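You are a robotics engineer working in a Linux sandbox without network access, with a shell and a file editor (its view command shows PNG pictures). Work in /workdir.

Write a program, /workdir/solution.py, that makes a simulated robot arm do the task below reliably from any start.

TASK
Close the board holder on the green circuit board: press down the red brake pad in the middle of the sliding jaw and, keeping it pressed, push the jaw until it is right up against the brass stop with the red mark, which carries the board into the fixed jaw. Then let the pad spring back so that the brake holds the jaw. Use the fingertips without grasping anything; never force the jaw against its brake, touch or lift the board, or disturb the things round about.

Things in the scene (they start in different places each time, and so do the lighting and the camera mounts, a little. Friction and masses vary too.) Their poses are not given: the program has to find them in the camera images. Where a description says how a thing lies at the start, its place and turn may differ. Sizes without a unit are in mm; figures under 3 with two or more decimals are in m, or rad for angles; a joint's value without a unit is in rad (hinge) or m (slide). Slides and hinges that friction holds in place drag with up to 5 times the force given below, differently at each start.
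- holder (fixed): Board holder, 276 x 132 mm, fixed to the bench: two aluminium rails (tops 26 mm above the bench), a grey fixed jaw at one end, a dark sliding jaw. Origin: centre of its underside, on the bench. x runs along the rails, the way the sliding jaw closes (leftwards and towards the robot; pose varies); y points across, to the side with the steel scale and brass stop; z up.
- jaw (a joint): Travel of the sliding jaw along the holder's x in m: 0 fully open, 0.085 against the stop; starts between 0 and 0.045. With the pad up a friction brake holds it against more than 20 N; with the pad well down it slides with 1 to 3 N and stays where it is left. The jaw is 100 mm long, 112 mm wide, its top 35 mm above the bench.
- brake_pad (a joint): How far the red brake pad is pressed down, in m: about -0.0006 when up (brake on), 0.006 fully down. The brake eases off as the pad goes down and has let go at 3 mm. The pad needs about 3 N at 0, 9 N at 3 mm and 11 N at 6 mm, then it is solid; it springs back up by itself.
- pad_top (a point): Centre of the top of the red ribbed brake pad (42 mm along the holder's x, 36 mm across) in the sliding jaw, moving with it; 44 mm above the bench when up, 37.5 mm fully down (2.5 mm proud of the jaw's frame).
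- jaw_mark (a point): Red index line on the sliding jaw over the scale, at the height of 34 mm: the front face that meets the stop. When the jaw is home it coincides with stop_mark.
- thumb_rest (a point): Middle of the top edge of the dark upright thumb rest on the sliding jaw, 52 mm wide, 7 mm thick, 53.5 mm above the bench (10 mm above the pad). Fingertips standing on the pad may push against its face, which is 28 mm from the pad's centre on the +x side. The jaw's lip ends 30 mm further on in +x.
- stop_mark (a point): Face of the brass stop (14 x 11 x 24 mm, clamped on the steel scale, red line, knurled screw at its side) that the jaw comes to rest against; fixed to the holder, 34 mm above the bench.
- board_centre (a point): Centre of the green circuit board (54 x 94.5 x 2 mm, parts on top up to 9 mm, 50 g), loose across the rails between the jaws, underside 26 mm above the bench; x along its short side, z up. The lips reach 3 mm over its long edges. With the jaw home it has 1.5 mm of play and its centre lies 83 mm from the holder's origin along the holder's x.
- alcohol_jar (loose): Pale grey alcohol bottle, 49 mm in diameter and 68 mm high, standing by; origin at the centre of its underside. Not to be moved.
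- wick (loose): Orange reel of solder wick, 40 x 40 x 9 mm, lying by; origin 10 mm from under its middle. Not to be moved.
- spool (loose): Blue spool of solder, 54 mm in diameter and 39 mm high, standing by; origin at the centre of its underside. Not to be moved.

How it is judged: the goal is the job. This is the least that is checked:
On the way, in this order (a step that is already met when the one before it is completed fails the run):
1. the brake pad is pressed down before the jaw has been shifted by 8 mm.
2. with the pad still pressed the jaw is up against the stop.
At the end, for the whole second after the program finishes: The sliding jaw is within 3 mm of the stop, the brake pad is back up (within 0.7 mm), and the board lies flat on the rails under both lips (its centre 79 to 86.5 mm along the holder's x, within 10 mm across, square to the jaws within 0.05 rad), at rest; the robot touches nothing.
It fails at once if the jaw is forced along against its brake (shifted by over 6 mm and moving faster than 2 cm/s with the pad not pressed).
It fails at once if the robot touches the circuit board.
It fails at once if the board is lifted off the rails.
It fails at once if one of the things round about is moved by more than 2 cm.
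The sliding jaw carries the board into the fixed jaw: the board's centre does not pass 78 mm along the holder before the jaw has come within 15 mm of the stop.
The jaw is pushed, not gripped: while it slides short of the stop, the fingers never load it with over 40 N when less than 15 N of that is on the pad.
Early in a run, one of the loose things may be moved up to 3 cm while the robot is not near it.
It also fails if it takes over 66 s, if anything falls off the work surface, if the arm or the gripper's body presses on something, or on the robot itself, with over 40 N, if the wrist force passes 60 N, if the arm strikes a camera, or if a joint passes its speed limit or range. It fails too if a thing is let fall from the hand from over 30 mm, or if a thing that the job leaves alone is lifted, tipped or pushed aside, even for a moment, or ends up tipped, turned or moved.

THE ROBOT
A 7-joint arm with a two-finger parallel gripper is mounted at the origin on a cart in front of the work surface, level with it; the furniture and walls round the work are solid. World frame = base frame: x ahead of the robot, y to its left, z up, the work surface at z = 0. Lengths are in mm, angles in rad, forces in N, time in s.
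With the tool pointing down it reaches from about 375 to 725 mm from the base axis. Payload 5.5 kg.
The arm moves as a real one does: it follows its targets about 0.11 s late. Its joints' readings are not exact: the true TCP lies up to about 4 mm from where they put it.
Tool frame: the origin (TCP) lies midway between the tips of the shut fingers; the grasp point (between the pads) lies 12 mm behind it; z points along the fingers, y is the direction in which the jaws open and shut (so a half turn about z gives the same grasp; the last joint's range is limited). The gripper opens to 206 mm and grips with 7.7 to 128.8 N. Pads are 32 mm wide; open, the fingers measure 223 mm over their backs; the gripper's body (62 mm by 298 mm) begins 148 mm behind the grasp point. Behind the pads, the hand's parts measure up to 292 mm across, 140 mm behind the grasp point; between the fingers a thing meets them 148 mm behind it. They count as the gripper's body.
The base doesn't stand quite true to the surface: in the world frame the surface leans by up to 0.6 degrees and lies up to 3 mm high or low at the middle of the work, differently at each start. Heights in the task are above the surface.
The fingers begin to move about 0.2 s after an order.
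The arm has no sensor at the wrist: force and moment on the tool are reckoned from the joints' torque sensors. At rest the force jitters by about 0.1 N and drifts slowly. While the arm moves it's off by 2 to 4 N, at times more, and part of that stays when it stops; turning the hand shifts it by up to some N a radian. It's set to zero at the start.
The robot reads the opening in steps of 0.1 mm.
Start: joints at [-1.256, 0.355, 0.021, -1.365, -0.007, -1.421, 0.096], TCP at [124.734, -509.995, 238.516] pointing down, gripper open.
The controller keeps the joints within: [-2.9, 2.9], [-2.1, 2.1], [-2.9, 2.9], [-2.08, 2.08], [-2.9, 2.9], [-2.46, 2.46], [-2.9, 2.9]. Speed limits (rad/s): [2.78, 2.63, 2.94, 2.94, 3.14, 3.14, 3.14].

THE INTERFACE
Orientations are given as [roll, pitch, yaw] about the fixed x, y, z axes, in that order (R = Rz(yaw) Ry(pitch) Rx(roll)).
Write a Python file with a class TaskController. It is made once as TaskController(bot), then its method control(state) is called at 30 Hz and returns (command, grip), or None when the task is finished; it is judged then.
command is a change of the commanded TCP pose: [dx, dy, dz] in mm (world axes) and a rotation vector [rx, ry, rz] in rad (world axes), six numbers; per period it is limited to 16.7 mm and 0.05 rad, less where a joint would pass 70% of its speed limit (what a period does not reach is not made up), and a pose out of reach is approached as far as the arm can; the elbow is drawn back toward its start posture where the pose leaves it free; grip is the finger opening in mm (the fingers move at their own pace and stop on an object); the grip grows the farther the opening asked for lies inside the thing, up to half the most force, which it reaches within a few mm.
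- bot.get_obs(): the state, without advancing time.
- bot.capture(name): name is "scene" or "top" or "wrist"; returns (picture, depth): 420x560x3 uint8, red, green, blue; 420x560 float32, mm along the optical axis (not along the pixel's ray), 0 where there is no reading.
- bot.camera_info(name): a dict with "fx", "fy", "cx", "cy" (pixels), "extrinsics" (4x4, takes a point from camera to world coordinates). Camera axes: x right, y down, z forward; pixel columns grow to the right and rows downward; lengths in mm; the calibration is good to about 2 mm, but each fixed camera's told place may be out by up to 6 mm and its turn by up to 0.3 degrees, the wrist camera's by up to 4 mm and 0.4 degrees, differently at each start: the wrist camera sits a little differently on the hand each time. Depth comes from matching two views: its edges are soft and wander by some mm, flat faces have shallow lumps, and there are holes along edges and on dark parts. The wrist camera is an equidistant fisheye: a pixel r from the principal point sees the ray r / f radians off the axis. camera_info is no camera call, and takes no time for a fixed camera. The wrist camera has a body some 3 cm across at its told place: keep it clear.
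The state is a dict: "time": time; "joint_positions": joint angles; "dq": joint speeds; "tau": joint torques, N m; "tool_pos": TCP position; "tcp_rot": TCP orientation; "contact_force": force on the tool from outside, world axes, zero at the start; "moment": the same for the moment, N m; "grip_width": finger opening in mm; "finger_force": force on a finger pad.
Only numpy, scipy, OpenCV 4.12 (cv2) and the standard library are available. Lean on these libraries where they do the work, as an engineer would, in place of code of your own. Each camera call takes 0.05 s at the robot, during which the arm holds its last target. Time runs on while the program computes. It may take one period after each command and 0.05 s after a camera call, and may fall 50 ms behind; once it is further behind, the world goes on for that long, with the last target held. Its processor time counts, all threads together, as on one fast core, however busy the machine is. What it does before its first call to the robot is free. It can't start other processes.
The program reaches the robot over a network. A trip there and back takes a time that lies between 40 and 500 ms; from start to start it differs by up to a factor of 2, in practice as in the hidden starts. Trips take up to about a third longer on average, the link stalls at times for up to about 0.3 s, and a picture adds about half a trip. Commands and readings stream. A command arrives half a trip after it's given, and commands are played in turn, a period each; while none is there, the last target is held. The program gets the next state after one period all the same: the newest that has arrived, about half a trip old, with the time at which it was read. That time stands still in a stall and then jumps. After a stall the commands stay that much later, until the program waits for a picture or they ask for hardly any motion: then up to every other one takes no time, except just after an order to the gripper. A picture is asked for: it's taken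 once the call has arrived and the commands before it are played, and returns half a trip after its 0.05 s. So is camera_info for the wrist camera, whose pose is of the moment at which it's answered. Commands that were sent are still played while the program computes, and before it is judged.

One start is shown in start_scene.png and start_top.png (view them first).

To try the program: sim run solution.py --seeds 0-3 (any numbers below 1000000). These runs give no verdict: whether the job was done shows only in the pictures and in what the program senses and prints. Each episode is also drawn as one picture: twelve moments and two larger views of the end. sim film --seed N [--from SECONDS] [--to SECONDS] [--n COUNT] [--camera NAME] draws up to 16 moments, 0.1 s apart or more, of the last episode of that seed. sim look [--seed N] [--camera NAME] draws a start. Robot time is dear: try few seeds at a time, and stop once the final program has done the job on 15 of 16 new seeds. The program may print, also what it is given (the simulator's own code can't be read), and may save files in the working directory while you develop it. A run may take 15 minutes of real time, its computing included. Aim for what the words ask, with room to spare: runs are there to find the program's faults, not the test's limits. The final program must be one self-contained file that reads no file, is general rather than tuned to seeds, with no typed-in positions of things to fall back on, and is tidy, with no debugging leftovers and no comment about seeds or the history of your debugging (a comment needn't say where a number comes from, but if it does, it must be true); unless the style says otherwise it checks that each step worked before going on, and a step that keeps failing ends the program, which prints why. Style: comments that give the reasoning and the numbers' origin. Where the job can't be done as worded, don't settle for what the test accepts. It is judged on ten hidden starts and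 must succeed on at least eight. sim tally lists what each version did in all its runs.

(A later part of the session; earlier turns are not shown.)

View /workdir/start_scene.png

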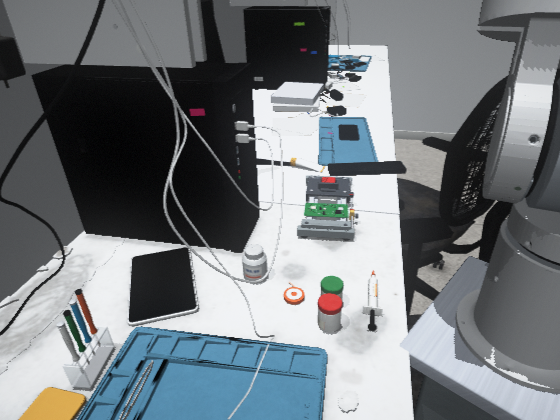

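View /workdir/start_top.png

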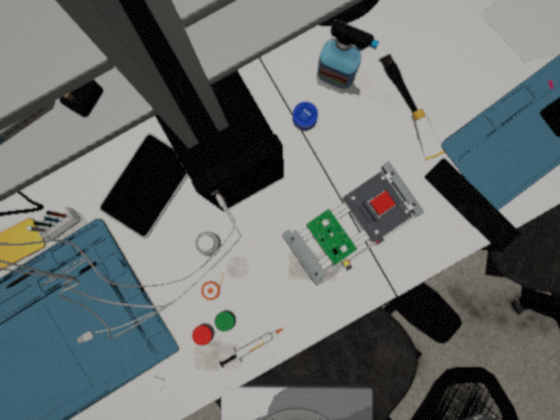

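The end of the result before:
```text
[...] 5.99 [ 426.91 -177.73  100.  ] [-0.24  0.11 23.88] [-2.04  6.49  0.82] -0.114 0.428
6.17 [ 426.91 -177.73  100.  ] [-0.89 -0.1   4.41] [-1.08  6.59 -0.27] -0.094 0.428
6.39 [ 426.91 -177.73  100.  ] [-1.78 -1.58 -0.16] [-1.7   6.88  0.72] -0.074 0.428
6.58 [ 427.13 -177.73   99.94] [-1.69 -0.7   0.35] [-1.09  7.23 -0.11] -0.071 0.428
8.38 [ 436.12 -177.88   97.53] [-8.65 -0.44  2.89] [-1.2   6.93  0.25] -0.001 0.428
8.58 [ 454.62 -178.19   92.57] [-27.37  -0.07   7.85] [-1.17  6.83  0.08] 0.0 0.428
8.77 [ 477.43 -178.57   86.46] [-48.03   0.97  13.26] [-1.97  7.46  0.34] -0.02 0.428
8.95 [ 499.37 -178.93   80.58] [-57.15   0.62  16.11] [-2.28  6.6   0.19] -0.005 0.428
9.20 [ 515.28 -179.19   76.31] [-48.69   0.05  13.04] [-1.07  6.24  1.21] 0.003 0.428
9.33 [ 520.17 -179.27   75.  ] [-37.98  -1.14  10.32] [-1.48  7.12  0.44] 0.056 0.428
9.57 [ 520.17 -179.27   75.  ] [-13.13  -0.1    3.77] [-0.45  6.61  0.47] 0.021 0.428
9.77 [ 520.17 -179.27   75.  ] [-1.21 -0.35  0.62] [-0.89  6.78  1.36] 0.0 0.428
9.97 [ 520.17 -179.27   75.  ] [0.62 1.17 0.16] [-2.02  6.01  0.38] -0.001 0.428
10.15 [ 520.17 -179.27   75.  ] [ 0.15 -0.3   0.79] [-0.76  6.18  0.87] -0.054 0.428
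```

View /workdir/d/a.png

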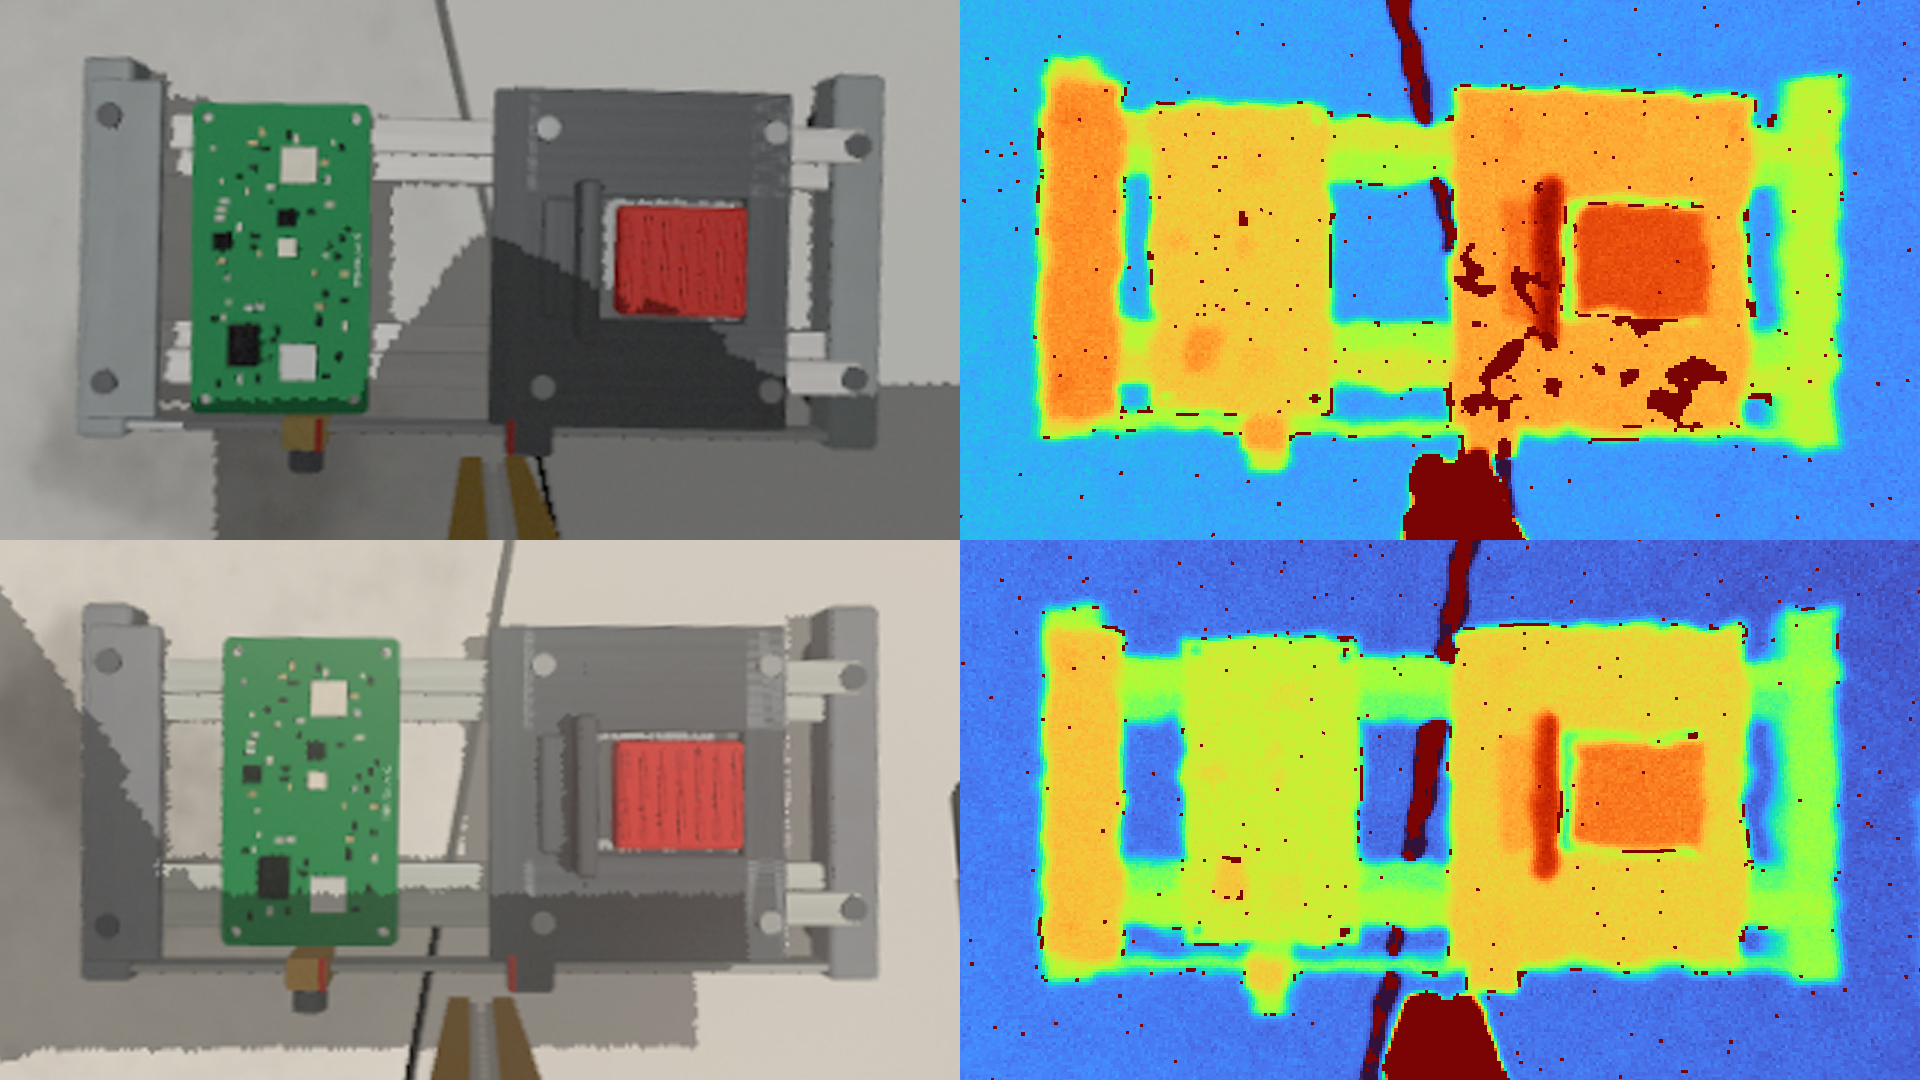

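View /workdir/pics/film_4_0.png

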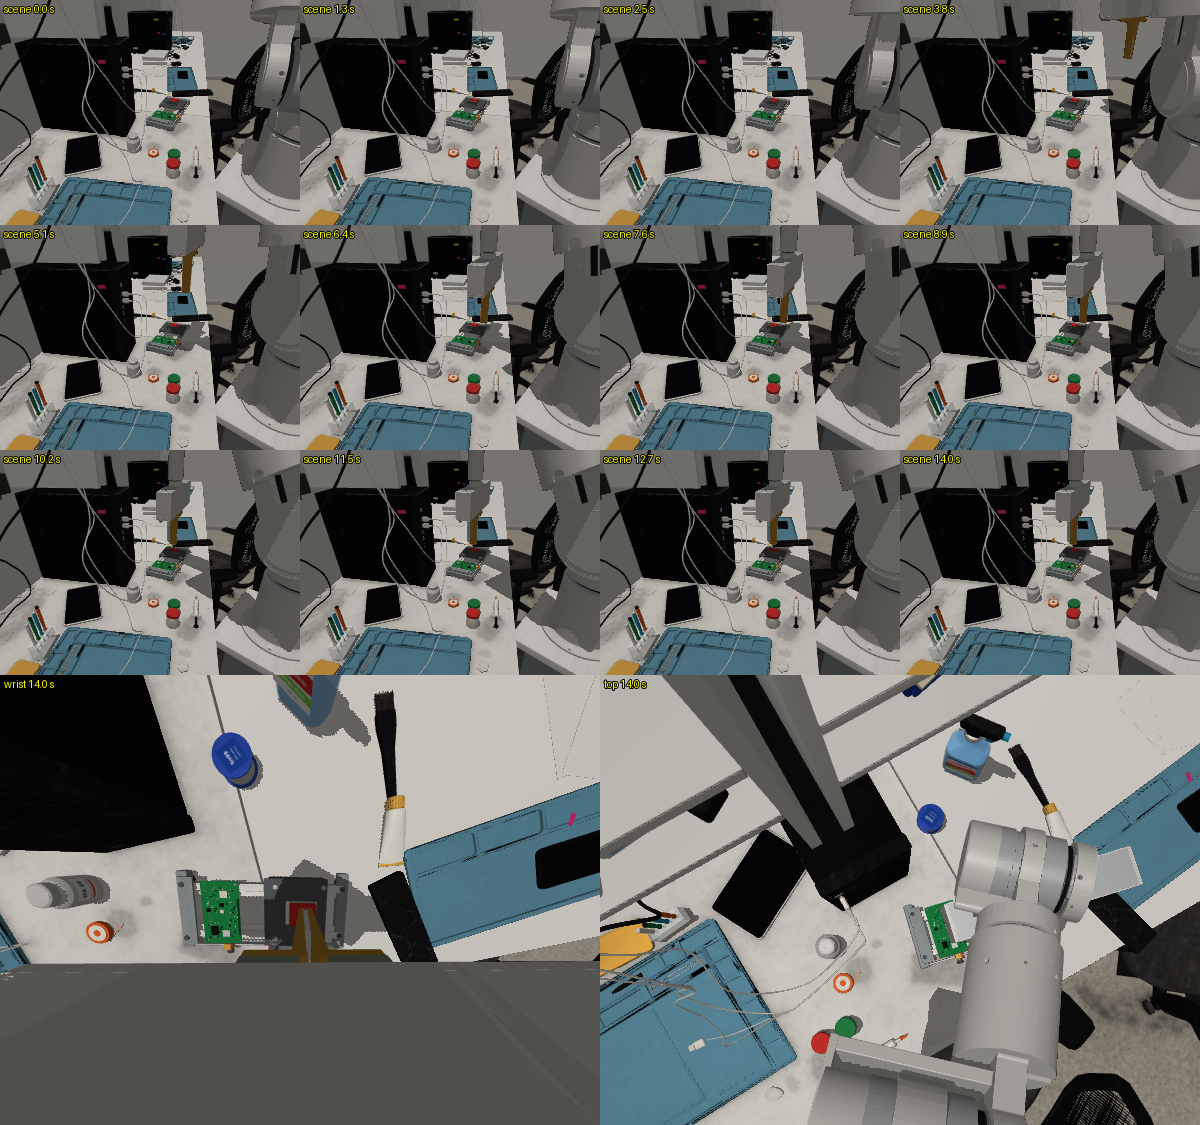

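```bash
cd /workdir; cat > solution.py <<'E'
"""Close the board holder: press the brake pad, slide the jaw to its stop, let go.

The top camera finds the holder and the wrist camera measures it. The shut
fingertips then press the pad to its bottom and push the jaw home, both by
feel, and a last picture checks the result. Units: mm, rad, N, s.
"""
from collections import deque
from dataclasses import dataclass

import cv2
import numpy as np
from scipy import ndimage
from scipy.spatial.transform import Rotation

DT = 1 / 30
UP = np.array([0.0, 0.0, 1.0])

# From the task's description. Heights are above the bench.
PAD_HEIGHT, PAD_SIZE = 44.0, (42.0, 36.0)
BOARD_HEIGHT, BOARD_SIZE = 28.0, (54.0, 94.5)
MARK_HEIGHT = 34.0
PAD_TO_REST = 28.0
JAW_TRAVEL = 85.0
FINGER_THICKNESS = 8.5      # (223 over the backs - 206 opening) / 2

# The holder's shape, measured in wrist pictures.
PAD_TO_MARK = 55.0          # along the rails, pad centre to the jaw's red line
MARK_SIDE = 62.0            # across the rails, pad centre to both red lines

PRESS_FORCE = 17.0
STOP_FORCE = 20.0


class StepFailed(Exception):
    """A step did not have the effect it should."""


# ---------------------------------------------------------------- perception

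def redness(rgb):
    """Share by which red exceeds the other channels; shade hardly changes it."""
    r, g, b = np.moveaxis(rgb.astype(np.float32), -1, 0)
    return (r - np.maximum(g, b)) / (r + 10)


def greenness(rgb):
    return redness(rgb[..., [1, 0, 2]])


def blobs(mask, min_pixels):
    """(rows, columns) of each connected patch of the mask, largest first."""
    mask = cv2.morphologyEx(mask.astype(np.uint8), cv2.MORPH_CLOSE, np.ones((3, 3)))
    _, labels, stats, _ = cv2.connectedComponentsWithStats(mask)
    areas = stats[1:, cv2.CC_STAT_AREA]
    return [np.nonzero(labels == i + 1) for i in np.argsort(-areas) if areas[i] >= min_pixels]


def fit_rectangle(xy):
    """Centre, sorted side lengths and turn (within 45 degrees) of a patch."""
    centre, sides, degrees = cv2.minAreaRect(xy.astype(np.float32))
    return np.array(centre), np.sort(sides), np.radians((degrees + 45) % 90 - 45)


class Picture:
    """One colour and depth picture with the geometry of its camera."""

    def __init__(self, bot, name):
        self.rgb, depth = bot.capture(name)
        info = bot.camera_info(name)
        pose = np.asarray(info["extrinsics"])
        self.axes, self.origin = pose[:3, :3], pose[:3, 3]
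        self.focal = np.array([info["fx"], info["fy"]])
        self.centre = np.array([info["cx"], info["cy"]])
        self.fisheye = name == "wrist"
        rows, cols = np.indices(depth.shape)
        xy = (np.dstack([cols, rows]) - self.centre) / self.focal
        if self.fisheye:
            angle = np.maximum(np.hypot(xy[..., 0], xy[..., 1]), 1e-9)
            xy *= (np.tan(angle) / angle)[..., None]
        self.rays = xy @ self.axes[:, :2].T + self.axes[:, 2]
        self.points = self.origin + self.rays * depth[..., None]
        self.valid = depth > 0

    def sample(self, image, points):
        """Values of a pixel image where a grid of world points appears in it."""
        local = (points - self.origin) @ self.axes
        xy = local[..., :2] / local[..., 2:]
        if self.fisheye:
            slope = np.maximum(np.hypot(xy[..., 0], xy[..., 1]), 1e-9)
            xy *= (np.arctan(slope) / slope)[..., None]
        pixels = (xy * self.focal + self.centre).astype(np.float32)
        return cv2.remap(image, pixels, None, cv2.INTER_LINEAR)


@dataclass
class Holder:
    """What a picture tells of the holder, in the world frame."""
    pad: np.ndarray         # centre of the pad's top
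    board: np.ndarray       # centre of the board's top
    heading: float          # the way the jaw closes
    gap: float = None       # travel left to the stop
    board_turn: float = None

    @property
    def along(self):
        return np.array([np.cos(self.heading), np.sin(self.heading), 0.0])

    @property
    def across(self):
        return np.cross(UP, self.along)


def find_holder(picture):
    """Rough pose from above: a red and a green patch of the right sizes and spacing."""
    def candidates(mask, size):
        for patch in blobs(mask, 80):
            points = picture.points[patch][picture.valid[patch]]
            if len(points) < 20:
                continue
            rays = picture.rays[patch]
            drop = np.median(points[:, 2]) - picture.origin[2]
            flat = picture.origin + rays * drop / rays[:, 2:]
            centre, sides, _ = fit_rectangle(flat[:, :2])
            misfit = np.abs(sides / np.sort(size) - 1).max()
            if misfit < 0.3:
                yield misfit, np.append(centre, flat[0, 2])

    boards = list(candidates(greenness(picture.rgb) > 0.15, BOARD_SIZE))
    # Pad and board are 82 mm apart with the jaw home, at most 85 mm more with it open.
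    pairs = [(pad_misfit + board_misfit, pad, board)
             for pad_misfit, pad in candidates(redness(picture.rgb) > 0.35, PAD_SIZE)
             for board_misfit, board in boards
             if 70 < np.linalg.norm(board - pad) < 185 and abs(pad[2] - PAD_HEIGHT) < 25]
    if not pairs:
        raise StepFailed("the top camera shows no red pad beside a green board")
    _, pad, board = min(pairs, key=lambda pair: pair[0])
    return Holder(pad, board, np.arctan2(board[1] - pad[1], board[0] - pad[0]))


class PlanView:
    """A wrist picture redrawn to scale in the axes of a roughly known holder.

    x runs along the rails and y across them, both from the supposed pad centre.
    """
    CELL = 0.5

    def __init__(self, picture, holder):
        self.picture = picture
        self.axes = np.array([holder.along, holder.across, UP])
        self.origin = holder.pad * [1, 1, 0]
        self.y, self.x = np.mgrid[-85:85:self.CELL, -150:240:self.CELL]
        local = (picture.points - self.origin) @ self.axes.T
        self.bench = self.fit_bench(local[::3, ::3][picture.valid[::3, ::3]])
        self.heights = local[..., 2] - self.bench_level(local[..., 0], local[..., 1])

    @staticmethod
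    def fit_bench(points):
        """Plane through the bench round the holder, shedding what stands on it."""
        x, y, z = points.T
        points = points[(np.abs(x - 50) < 220) & (np.abs(y) < 130) & (np.abs(z) < 18)]
        if len(points) < 500:
            raise StepFailed("the wrist camera does not show the bench")
        terms = np.column_stack([points[:, :2], np.ones(len(points))])
        plane = np.array([0, 0, np.median(points[:, 2])])
        for band in (8, 4, 2.5):
            near = np.abs(terms @ plane - points[:, 2]) < band
            plane = np.linalg.lstsq(terms[near], points[near, 2], rcond=None)[0]
        return plane

    def bench_level(self, x, y):
        return self.bench[0] * x + self.bench[1] * y + self.bench[2]

    def world(self, x, y, height):
        return self.origin + np.stack([x, y, self.bench_level(x, y) + height], -1) @ self.axes

    def redraw(self, image, height):
        """The image on the plan's grid, true to scale for things at this height."""
        return self.picture.sample(image, self.world(self.x, self.y, height))

    def rectangle(self, name, mask, size):
        """Centre and turn of the patch of the mask that has this size."""
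        for patch in blobs(mask, 0.4 * np.prod(size) / self.CELL ** 2):
            centre, sides, turn = fit_rectangle(np.column_stack([self.x[patch], self.y[patch]]))
            if np.abs(sides / np.sort(size) - 1).max() < 0.2:
                return centre, turn
        raise StepFailed(f"the wrist camera does not show the {name}")

    def rail_turn(self, board_mask):
        """The turn that lines the holder's outline up best in rows and columns.

        Heights are used because they have no shadows. The loose board, the
        fingers (over 60 mm) and holes in the depth are left out.
        """
        unusable = ~self.picture.valid | (self.heights > 60)
        layers = np.dstack([np.clip(self.heights, 5, 33), unusable]).astype(np.float32)
        relief, unusable = cv2.split(self.redraw(layers, BOARD_HEIGHT))
        ignored = cv2.dilate(((unusable > 0) | board_mask).astype(np.uint8), np.ones((13, 13)))
        slope_y, slope_x = np.gradient(relief)
        edge = (np.hypot(slope_x, slope_y) > 0.7) & (ignored == 0)
        x, y = self.x[edge], self.y[edge]
        weight_x, weight_y = np.abs(slope_x[edge]), np.abs(slope_y[edge])

        def sharpness(turn):
            c, s = np.cos(turn), np.sin(turn)
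            profiles = (np.histogram(c * x + s * y, 6000, (-300, 300), weights=weight_x)[0],
                        np.histogram(c * y - s * x, 6000, (-300, 300), weights=weight_y)[0])
            return np.square(ndimage.gaussian_filter1d(profiles, 6)).sum()

        return max(np.radians(np.arange(-6, 6.1, 0.2)), key=sharpness)


def measure_holder(picture, rough):
    """Pose of the holder, gap to the stop and lie of the board, from the wrist camera."""
    plan = PlanView(picture, rough)
    red = redness(picture.rgb)
    pad, _ = plan.rectangle("pad", plan.redraw(red, PAD_HEIGHT) > 0.35, PAD_SIZE)
    green = plan.redraw(greenness(picture.rgb), BOARD_HEIGHT) > 0.15
    board, board_turn = plan.rectangle("board", green, BOARD_SIZE)
    turn = plan.rail_turn(green)
    c, s = np.cos(turn), np.sin(turn)
    side, ahead = np.mgrid[MARK_SIDE - 4:MARK_SIDE + 4:0.5, PAD_TO_MARK - 10:PAD_TO_MARK + JAW_TRAVEL + 25:0.25]
    strip = picture.sample(picture.rgb, plan.world(pad[0] + c * ahead - s * side, pad[1] + s * ahead + c * side, MARK_HEIGHT))
    r, g, b = strip.mean(axis=0).T
    line = (r - 2 * g + b) / (r + 10)
    far = ahead[0] > PAD_TO_MARK + 8
    gap = ahead[0][far][np.argmax(line[far])] - PAD_TO_MARK - 2
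    h = Holder(plan.world(*pad, PAD_HEIGHT), plan.world(*board, BOARD_HEIGHT),
                  rough.heading + turn, gap, board_turn - turn)
    h.dbg = strip, ahead[0], plan
    return h


# -------------------------------------------------------------------- motion

def to_polar(point):
    return np.array([np.hypot(point[0], point[1]), np.arctan2(point[1], point[0]), point[2]])


def from_polar(polar):
    return np.array([polar[0] * np.cos(polar[1]), polar[0] * np.sin(polar[1]), polar[2]])


def ramp(seconds):
    """Shares from 0 to 1, one per period, starting and ending gently."""
    t = np.linspace(0, 1, int(np.ceil(seconds / DT)) + 1)[1:]
    return t * t * (3 - 2 * t)


class TaskController:
    """Each step of the job is a generator that yields one command per period."""

    def __init__(self, bot):
        self.bot = bot
        self.state = bot.get_obs()
        self.target = np.array(self.state["tool_pos"], float)
        self.attitude = Rotation.from_euler("xyz", self.state["tcp_rot"])
        self.yaw = self.state["tcp_rot"][2]
        self.forces = deque(maxlen=4)
        self.force_zero = np.zeros(3)
        self.commands = self.job()

    def control(self, state):
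        self.state = state
        self.forces.append(state["contact_force"])
        command = next(self.commands, None)
        return None if command is None else (command, 0.0)

    @property
    def position(self):
        return np.asarray(self.state["tool_pos"])

    @property
    def force(self):
        return np.mean(self.forces, axis=0) - self.force_zero

    def aim(self, target, yaw=None):
        """The command that takes the commanded pose there, fingers straight down."""
        if yaw is not None:
            self.yaw = yaw
        attitude = Rotation.from_euler("xyz", [np.pi, 0, self.yaw])
        command = np.r_[target - self.target, (attitude * self.attitude.inv()).as_rotvec()]
        self.target, self.attitude = np.array(target), attitude
        return command

    def hold(self, seconds):
        for _ in range(round(seconds / DT)):
            yield np.zeros(6)

    def move(self, goal, seconds, yaw=None):
        start, start_yaw = self.target, self.yaw
        turn = 0 if yaw is None else yaw - start_yaw
        for share in ramp(seconds):
            yield self.aim(start + share * (goal - start), start_yaw + share * turn)

    def swing(self, goal, seconds, yaw):
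        start, end, start_yaw = to_polar(self.target), to_polar(goal), self.yaw
        for share in ramp(seconds):
            yield self.aim(from_polar(start + share * (end - start)), start_yaw + share * (yaw - start_yaw))

    def job(self):
        h = find_holder(Picture(self.bot, "top"))
        yield from self.move(from_polar([430, to_polar(self.target)[1], 280]), 1.2)
        view = ((h.pad + h.board) / 2 + 82 * h.across) * [1, 1, 0]
        yield from self.swing(view + 220 * UP, 2.5, h.heading - np.pi / 2)
        yield from self.move(view + 100 * UP, 1.2)
        yield from self.hold(1.5)
        h = measure_holder(Picture(self.bot, "wrist"), h)
        print(h)
        yield from self.move(h.pad + 8 * h.along + 25 * UP, 1.5, h.heading - np.pi / 2)
        yield from self.move(self.target - 15 * UP, 1)
        yield from self.hold(2)
        self.force_zero = self.force
        while self.force[2] < 14 and self.target[2] > h.pad[2] - 15:
            yield self.aim(self.target - 2 * DT * UP)
        yield from self.hold(2)
        end = h.gap + 19
        while (s := (self.target - h.pad) @ h.along) < end + 8 and -self.force @ h.along < STOP_FORCE:
            v = 8 if s < end - 8 else 1.5
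            yield self.aim(self.target + DT * (v * h.along + UP * np.clip(0.05 * (self.force[2] - PRESS_FORCE), -.5, .5)))
        yield from self.hold(1)
        yield from self.move(self.target - 1.5 * h.along, .5)
        yield from self.hold(1)
        yield from self.move(self.target + 10 * UP, 2)
        yield from self.move(self.target + 25 * UP, 1)
        yield from self.move(view + 100 * UP, 1.2)
        yield from self.hold(1)
        Picture(self.bot, "wrist")
E
cat > wrap.txt <<'E'

import pickle as _pk
class _Bot:
    def __init__(s,b): s.b=b; s.pics=[]
    def get_obs(s): return s.b.get_obs()
    def capture(s,n): s.last=s.b.capture(n); return s.last
    def camera_info(s,n): i=s.b.camera_info(n); s.pics.append((n,s.last,i)); return i
_T=TaskController
class TaskController(_T):
    def __init__(s,b): s.log=[]; super().__init__(_Bot(b))
    def control(s,st):
        c=super().control(st); s.log.append((st,s.target.copy(),s.yaw,s.force_zero.copy()))
        if c is None:
            f='d/r_%d.pkl'%(abs(s.bot.pics[0][2]['extrinsics'][0][3]*1000)); print(f)
            _pk.dump((s.log,s.bot.pics),open(f,'wb'))
        return c
E
cat > lg.py <<'E'
import pickle,sys,numpy as np
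np.set_printoptions(precision=1,suppress=True,linewidth=200,floatmode='fixed',sign=' ')
log,pics=pickle.load(open(sys.argv[1],'rb'));n=int(sys.argv[2])
L=[l for l in log if l[1][2]<62]
a=L[-1][2]+np.pi/2;A=np.array([[np.cos(a),np.sin(a),0],[-np.sin(a),np.cos(a),0],[0,0,1]]);o=L[0][1]*[1,1,0]
for st,p,y,z in L[::n]: print('%.2f'%st['time'],A@(p-o),A@(st['tool_pos']-o),A@(st['contact_force']-L[-1][3]),'%.3f %.1f'%(st['dq'][2],st['grip_width']))
q=np.array([l[0]['joint_positions'] for l in log]);print(q.min(0).round(2).tolist(),q.max(0).round(2).tolist())
E
cat solution.py wrap.txt > dev.py; sim run dev.py --seeds 0; python3 lg.py d/r_449922.pkl 6
```

```text
seed 0: stopped at 26.52 s: the force at the wrist passed 60 N (26.52 s, 0.13 s of it while the program computed)
  peaks (forces smoothed over 0.04 s; joint_speed as a share of its limit): {'wrist_N': 60.44, 'joint_speed': 0.15}
  printed:
    Holder(pad=array([ 517.89376826, -171.68581336,   47.43753421]), board=array([478.58434838, -46.85580198,  33.29398326]), heading=np.float64(1.8527866118124927), gap=np.float64(59.0), board_turn=np.float64(0.014819399570243958))
seed 0 drawn, picture: /workdir/pics/film_5_0.png
1 run
Traceback (most recent call last):
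  File "/workdir/lg.py", line 3, in <module>
    log,pics=pickle.load(open(sys.argv[1],'rb'));n=int(sys.argv[2])
                         ~~~~^^^^^^^^^^^^^^^^^^
FileNotFoundError: [Errno 2] No such file or directory: 'd/r_449922.pkl'
```

```bash
cd /workdir; cat > wrap.txt <<'E'

import pickle as _pk
class _Bot:
    def __init__(s,b):
        s.b=b; f='d/r_%d.pkl'%(abs(b.camera_info('top')['extrinsics'][0][3]*1000)); print(f); s.f=open(f,'wb')
    def put(s,*x): _pk.dump(x,s.f); s.f.flush()
    def get_obs(s): return s.b.get_obs()
    def capture(s,n): s.last=s.b.capture(n); return s.last
    def camera_info(s,n): i=s.b.camera_info(n); s.put(n,s.last,i); return i
_T=TaskController
class TaskController(_T):
    def __init__(s,b): super().__init__(_Bot(b))
    def control(s,st):
        c=super().control(st); s.bot.put(st,s.target.copy(),s.yaw,s.force_zero.copy())
        return c
E
cat > ld.py <<'E'
import pickle
def load(f):
    f=open(f,'rb');log=[];pics=[]
    while True:
        try:x=pickle.load(f)
        except Exception: return log,pics
        (pics if isinstance(x[0],str) else log).append(x)
class B:
    def __init__(s,p):s.p=p
    def capture(s,n):return s.p[1]
    def camera_info(s,n):return s.p[2]
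E
sed -i "s/^log,pics=pickle.load(open(sys.argv\[1\],'rb'))/from ld import *;log,pics=load(sys.argv[1])/" lg.py
sim film --seed 0 --from 14 --to 26.5 --n 12 --camera wrist
cat solution.py wrap.txt > dev.py; sim run dev.py --seeds 0; python3 lg.py d/r_449922.pkl 4
```

```text
picture: /workdir/pics/part_0_0.png
seed 0: stopped at 26.52 s: the force at the wrist passed 60 N (26.52 s, 0.15 s of it while the program computed)
  peaks (forces smoothed over 0.04 s; joint_speed as a share of its limit): {'wrist_N': 60.59, 'joint_speed': 0.15}
  printed:
    d/r_449922.pkl
    Holder(pad=array([ 517.89376826, -171.68581336,   47.43753421]), board=array([478.58434838, -46.85580198,  33.29398326]), heading=np.float64(1.8527866118124927), gap=np.float64(59.0), board_turn=np.float64(0.014819399570243958))
seed 0 drawn, picture: /workdir/pics/film_6_0.png
1 run
10.11 [  0.0   0.0  61.3] [-0.4 -0.2 72.5] [-0.8  1.5  1.4] 0.000 0.4
10.25 [  0.0   0.0  59.0] [-0.8  1.0 71.4] [-0.7  0.9  1.2] -0.030 0.4
10.36 [  0.0   0.0  57.6] [-2.9  0.6 69.9] [-1.5  0.6  1.7] -0.037 0.4
10.47 [  0.0   0.0  57.4] [-2.6 -0.0 67.3] [-0.6 -0.2  1.3] -0.023 0.4
10.62 [  0.0   0.0  57.4] [-0.7  0.4 62.8] [-0.6  0.1  1.5] -0.019 0.4
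10.76 [  0.0   0.0  57.4] [-0.3  0.3 60.1] [-0.6  0.2  1.8] -0.018 0.4
10.91 [  0.0   0.0  57.4] [-0.4  0.1 58.3] [-0.3 -0.0  1.9] -0.015 0.4
11.05 [  0.0   0.0  57.4] [-0.3  0.2 57.8] [-0.3 -0.1  1.6] -0.013 0.4
11.18 [  0.0   0.0  57.4] [-0.2  0.4 57.7] [-0.4  0.0  1.3] -0.012 0.4
11.28 [  0.0   0.0  57.4] [-0.1  0.6 57.7] [-0.4  0.2  1.2] -0.012 0.4
11.43 [  0.0   0.0  57.4] [  0.1   0.9  57.4] [-0.2  0.1  1.0] -0.011 0.4
11.57 [  0.0   0.0  57.4] [  0.2   1.2  57.2] [-0.2  0.0  1.0] -0.011 0.4
11.71 [  0.0   0.0  57.4] [  0.3   1.4  57.1] [-0.3 -0.1  1.0] -0.010 0.4
11.85 [  0.0   0.0  57.4] [  0.1   0.9  57.3] [-0.3 -0.0  0.5] -0.009 0.4
11.97 [  0.0   0.0  57.4] [-0.3  0.2 57.7] [-0.3 -0.3  0.2] -0.008 0.4
12.10 [  0.0   0.0  57.4] [-0.4 -0.0 57.8] [-0.3 -0.1 -0.1] -0.009 0.4
12.24 [  0.0   0.0  57.4] [-0.5 -0.1 57.8] [-0.2 -0.1 -0.1] -0.008 0.4
12.37 [  0.0   0.0  57.4] [-0.5 -0.1 57.8] [-0.0 -0.1  0.1] -0.008 0.4
12.47 [  0.0   0.0  57.3] [-0.5 -0.2 57.8] [-0.0  0.0 -0.0] -0.008 0.4
12.57 [  0.0   0.0  57.0] [-0.6 -0.2 57.8] [-0.0 -0.1 -0.0] -0.007 0.4
12.78 [  0.0   0.0  56.8] [-0.6 -0.3 57.8] [ 0.0 -0.1  0.0] -0.007 0.4
12.88 [  0.0   0.0  56.5] [-0.6 -0.3 57.9] [ 0.0 -0.2  0.0] -0.006 0.4
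13.03 [  0.0   0.0  56.2] [-0.6 -0.3 57.8] [-0.1 -0.2  0.1] -0.006 0.4
13.16 [  0.0   0.0  56.0] [-0.5 -0.1 57.6] [-0.1 -0.4  0.3] -0.008 0.4
13.32 [  0.0   0.0  55.7] [-0.3  0.3 57.1] [-0.5 -0.1  0.2] -0.005 0.4
13.45 [  0.0   0.0  55.4] [-0.2  0.4 56.9] [-0.1  0.1  0.4] -0.004 0.4
13.58 [  0.0   0.0  55.2] [-0.1  0.6 56.7] [-0.3 -0.0  0.3] -0.006 0.4
13.68 [  0.0   0.0  54.9] [-0.1  0.7 56.5] [-0.3  0.3  0.3] -0.005 0.4
13.85 [  0.0   0.0  54.6] [-0.4  0.0 56.2] [-0.3 -0.1  0.3] -0.005 0.4
13.97 [  0.0   0.0  54.4] [-0.5 -0.2 56.0] [ 0.0  0.4  0.5] -0.005 0.4
14.07 [  0.0   0.0  54.1] [-0.6 -0.2 55.8] [ 0.1  0.2  0.3] -0.004 0.4
14.24 [  0.0   0.0  53.8] [-0.7 -0.4 55.5] [ 0.2  0.3  0.6] -0.004 0.4
14.37 [  0.0   0.0  53.6] [-0.7 -0.5 55.3] [ 0.2  0.4  0.6] -0.004 0.4
14.46 [  0.0   0.0  53.3] [-0.8 -0.6 55.2] [-0.0  0.4  0.6] -0.005 0.4
14.64 [  0.0   0.0  53.0] [-0.8 -0.7 54.8] [-0.2  0.5  0.4] -0.004 0.4
14.73 [  0.0   0.0  52.8] [-0.9 -0.8 54.6] [ 0.0  0.5  0.5] -0.003 0.4
14.89 [  0.0   0.0  52.5] [-0.9 -0.8 54.5] [-0.1  0.5  0.6] -0.002 0.4
15.03 [  0.0   0.0  52.2] [-0.7 -0.5 54.0] [-0.2  0.3  0.6] -0.005 0.4
15.18 [  0.0   0.0  52.0] [-0.5  0.0 53.4] [-0.3  0.6  0.8] -0.000 0.4
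15.27 [  0.0   0.0  51.7] [-0.4 -0.0 53.3] [-0.4  0.5  0.9] -0.003 0.4
15.45 [  0.0   0.0  51.4] [-0.5 -0.0 52.9] [-0.4  0.5  0.8] -0.003 0.4
15.58 [  0.0   0.0  51.2] [-0.4  0.0 52.6] [-0.6  0.6  0.6] -0.003 0.4
15.71 [  0.0   0.0  50.9] [-0.4  0.0 52.3] [-0.5  0.2  0.8] -0.003 0.4
15.80 [  0.0   0.0  50.6] [-0.4  0.0 52.2] [-0.4  0.3  0.6] -0.003 0.4
15.97 [  0.0   0.0  50.4] [-0.4  0.0 51.8] [-0.2  0.3  0.6] -0.003 0.4
16.11 [  0.0   0.0  50.1] [-0.4  0.0 51.6] [-0.2  0.4  0.7] -0.003 0.4
16.22 [  0.0   0.0  49.8] [-0.4  0.0 51.3] [-0.1  0.4  0.7] -0.003 0.4
16.38 [  0.0   0.0  49.6] [-0.4  0.0 51.0] [-0.1  0.6  0.9] -0.002 0.4
16.52 [  0.0   0.0  49.3] [-0.4  0.1 50.7] [-0.1  0.3  0.8] -0.002 0.4
16.64 [  0.0   0.0  49.0] [-0.4  0.1 50.4] [ 0.1  0.3  0.7] -0.002 0.4
16.76 [  0.0   0.0  48.8] [-0.4  0.1 50.2] [ 0.2  0.4  0.7] -0.002 0.4
16.87 [  0.0   0.0  48.5] [-0.4  0.0 50.0] [ 0.0  0.2  0.7] -0.002 0.4
17.04 [  0.0   0.0  48.2] [-0.4  0.1 49.7] [-0.2  0.3  0.9] -0.001 0.4
17.15 [  0.0   0.0  48.0] [-0.4  0.0 49.5] [-0.2  0.3  0.8] -0.001 0.4
17.32 [  0.0   0.0  47.7] [-0.4  0.0 49.1] [-0.3  0.3  0.8] -0.001 0.4
17.45 [  0.0   0.0  47.4] [-0.4  0.1 48.8] [-0.5  0.5  0.7] -0.001 0.4
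17.50 [  0.0   0.0  47.2] [-0.4  0.1 48.7] [-0.7  0.6  0.6] -0.002 0.4
17.71 [  0.0   0.0  46.9] [-0.4  0.0 48.3] [-0.6  0.8  0.3] -0.001 0.4
17.83 [  0.0   0.0  46.6] [-0.4  0.0 48.1] [-0.2  0.8  0.3] -0.001 0.4
17.98 [  0.0   0.0  46.4] [-0.4  0.1 47.8] [-0.4  0.7  0.4] -0.002 0.4
18.12 [  0.0   0.0  46.1] [-0.4  0.1 47.5] [-0.3  0.3  0.4] -0.002 0.4
18.23 [  0.0   0.0  45.8] [-0.4  0.1 47.3] [-0.5  0.6  0.4] -0.001 0.4
18.33 [  0.0   0.0  45.6] [-0.4  0.0 47.2] [-0.7  0.4  0.3] -0.002 0.4
18.44 [  0.0   0.0  45.3] [-0.4  0.0 46.9] [-0.7  0.5  0.5] -0.002 0.4
18.62 [  0.0   0.0  45.0] [-0.4  0.1 46.5] [-0.6  0.4  0.6] -0.001 0.4
18.73 [  0.0   0.0  44.8] [-0.4  0.0 46.4] [-0.5  0.5  0.7] -0.001 0.4
18.90 [  0.0   0.0  44.5] [-0.4  0.1 45.9] [-0.9  0.3  0.5] -0.001 0.4
19.02 [  0.0   0.0  44.2] [-0.4  0.1 45.7] [-1.0  0.2  0.5] -0.000 0.4
19.18 [  0.0   0.0  44.0] [-0.4  0.0 45.4] [-0.9  0.2  0.6] -0.001 0.4
19.27 [  0.0   0.0  43.7] [-0.4  0.0 45.2] [-0.8  0.1  0.5] -0.002 0.4
19.43 [  0.0   0.0  43.4] [-0.4  0.1 44.8] [-0.8  0.2  0.4] -0.000 0.4
19.58 [  0.0   0.0  43.2] [-0.4  0.0 44.6] [-0.7 -0.1  0.5] -0.001 0.4
19.68 [  0.0   0.0  42.9] [-0.4  0.0 44.4] [-0.6  0.0  0.7] -0.001 0.4
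19.84 [  0.0   0.0  42.6] [-0.4  0.0 44.1] [-0.6 -0.1  0.7] -0.001 0.4
19.98 [  0.0   0.0  42.4] [-0.4  0.0 43.9] [-0.5  0.1  1.4] -0.001 0.4
20.08 [  0.0   0.0  42.1] [-0.4  0.0 43.7] [-0.1  0.1  1.8] -0.001 0.4
20.25 [  0.0   0.0  41.8] [-0.4  0.0 43.4] [ 0.0  0.2  2.8] -0.000 0.4
20.36 [  0.0   0.0  41.6] [-0.4  0.0 43.1] [ 0.0  0.5  3.5] -0.001 0.4
20.52 [  0.0   0.0  41.3] [-0.4  0.0 42.7] [ 0.1  0.3  4.5] -0.001 0.4
20.64 [  0.0   0.0  41.0] [-0.4  0.0 42.5] [ 0.2  0.2  5.2] -0.001 0.4
20.73 [  0.0   0.0  40.8] [-0.4  0.0 42.3] [ 0.6  0.3  5.8] -0.000 0.4
20.88 [  0.0   0.0  40.5] [-0.4  0.0 42.1] [ 0.5  0.4  6.4] -0.000 0.4
21.03 [  0.0   0.0  40.2] [-0.4  0.1 41.8] [ 0.9  0.5  7.3] -0.002 0.4
21.18 [  0.0   0.0  40.0] [-0.4  0.0 41.5] [ 1.2  0.8  8.5] -0.001 0.4
21.30 [  0.0   0.0  39.7] [-0.4  0.1 41.3] [ 1.5  0.9  9.1] -0.001 0.4
21.39 [  0.0   0.0  39.4] [-0.4  0.1 41.1] [ 1.5  1.0  9.8] -0.000 0.4
21.57 [  0.0   0.0  39.2] [-0.4  0.0 40.8] [  1.8   0.9  10.0] -0.001 0.4
21.71 [  0.0   0.0  38.9] [-0.4  0.0 40.6] [  1.9   1.0  10.0] -0.000 0.4
21.84 [  0.0   0.0  38.6] [-0.4  0.1 40.3] [  2.0   0.8  10.2] -0.001 0.4
21.98 [  0.0   0.0  38.4] [-0.4  0.1 40.0] [  2.1   1.0  10.5] -0.001 0.4
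22.11 [  0.0   0.0  38.1] [-0.4  0.0 39.8] [  2.0   1.0  10.4] -0.001 0.4
22.15 [  0.0   0.0  37.8] [-0.4  0.0 39.7] [  2.1   0.9  10.5] -0.000 0.4
22.38 [  0.0   0.0  37.6] [-0.4  0.0 39.3] [  2.3   0.9  10.6] -0.000 0.4
22.50 [  0.0   0.0  37.3] [-0.4  0.0 39.0] [  2.3   0.7  10.7] -0.000 0.4
22.65 [  0.0   0.0  37.0] [-0.4  0.0 38.9] [  2.4   1.2  10.8] -0.000 0.4
22.73 [  0.0   0.0  36.8] [-0.4  0.0 38.7] [  2.2   0.9  10.6] 0.000 0.4
22.87 [  0.0   0.0  36.5] [-0.4  0.1 38.3] [  2.6   0.7  11.0] -0.001 0.4
23.05 [  0.0   0.0  36.2] [-0.4  0.1 37.9] [  2.3   1.0  11.3] -0.000 0.4
23.18 [  0.0   0.0  36.0] [-0.4  0.1 37.6] [  2.3   1.0  11.2] -0.000 0.4
23.28 [  0.0   0.0  35.7] [-0.4  0.1 37.4] [  2.4   1.1  11.3] -0.002 0.4
23.45 [  0.0   0.0  35.5] [-0.4  0.0 37.3] [  3.8   2.0  17.8] -0.001 0.4
23.58 [  0.0   0.0  35.5] [-0.4  0.0 37.2] [  4.9   2.7  22.6] -0.001 0.4
23.70 [  0.0   0.0  35.5] [-0.5  0.0 37.2] [  4.9   3.7  25.7] -0.001 0.4
23.81 [  0.0   0.0  35.5] [-0.6  0.0 37.2] [  4.9   4.3  28.7] -0.002 0.4
23.97 [  0.0   0.0  35.5] [-0.8  0.0 37.2] [  5.0   4.6  30.5] -0.001 0.4
24.06 [  0.0   0.0  35.5] [-0.8  0.0 37.2] [  4.9   4.5  30.2] 0.000 0.4
24.06 [  0.0   0.0  35.5] [-0.8  0.0 37.2] [  4.9   4.5  30.2] 0.000 0.4
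24.36 [  0.0   0.0  35.5] [-0.8  0.0 37.2] [  4.9   4.5  30.2] -0.000 0.4
24.50 [  0.0   0.0  35.5] [-0.8  0.0 37.1] [  4.9   4.5  30.2] 0.000 0.4
24.65 [  0.0   0.0  35.5] [-0.9  0.0 37.2] [  5.0   4.6  30.3] 0.000 0.4
24.77 [  0.0   0.0  35.5] [-0.9  0.0 37.2] [  5.0   4.6  30.3] 0.001 0.4
24.90 [  0.0   0.0  35.5] [-0.8  0.0 37.2] [  4.9   4.6  30.2] 0.000 0.4
25.03 [  0.0   0.0  35.5] [-0.8  0.0 37.2] [  5.0   4.6  30.3] 0.000 0.4
25.18 [  0.0   0.0  35.5] [-0.8  0.0 37.2] [  4.9   4.6  30.2] 0.000 0.4
25.28 [  0.0   0.0  35.5] [-0.8  0.0 37.2] [  4.9   4.6  30.3] 0.000 0.4
25.41 [ 0.3 -0.0 35.5] [-0.8  0.0 37.2] [  5.0   4.6  30.2] -0.000 0.4
25.52 [ 1.3 -0.0 35.6] [-0.8  0.0 37.2] [  5.0   4.6  30.2] 0.000 0.4
25.72 [ 2.4 -0.0 35.7] [-0.8  0.0 37.2] [  5.0   4.6  30.2] -0.000 0.4
25.78 [ 3.5 -0.0 35.7] [-0.9  0.0 37.2] [  5.0   4.5  30.3] -0.001 0.4
25.95 [ 4.5 -0.0 35.8] [-0.8  0.0 37.1] [  2.0   4.9  32.6] -0.009 0.4
26.09 [ 5.6 -0.0 35.9] [-0.8  0.0 37.0] [-1.4  5.6 41.3] -0.008 0.4
26.25 [ 6.7 -0.0 35.9] [-0.8  0.0 37.0] [-3.2  6.5 41.0] -0.001 0.4
[-1.26, 0.13, -0.03, -1.87, -0.04, -1.47, -0.52] [-0.2, 0.57, 0.3, -1.37, 0.02, -0.94, 0.1]
```

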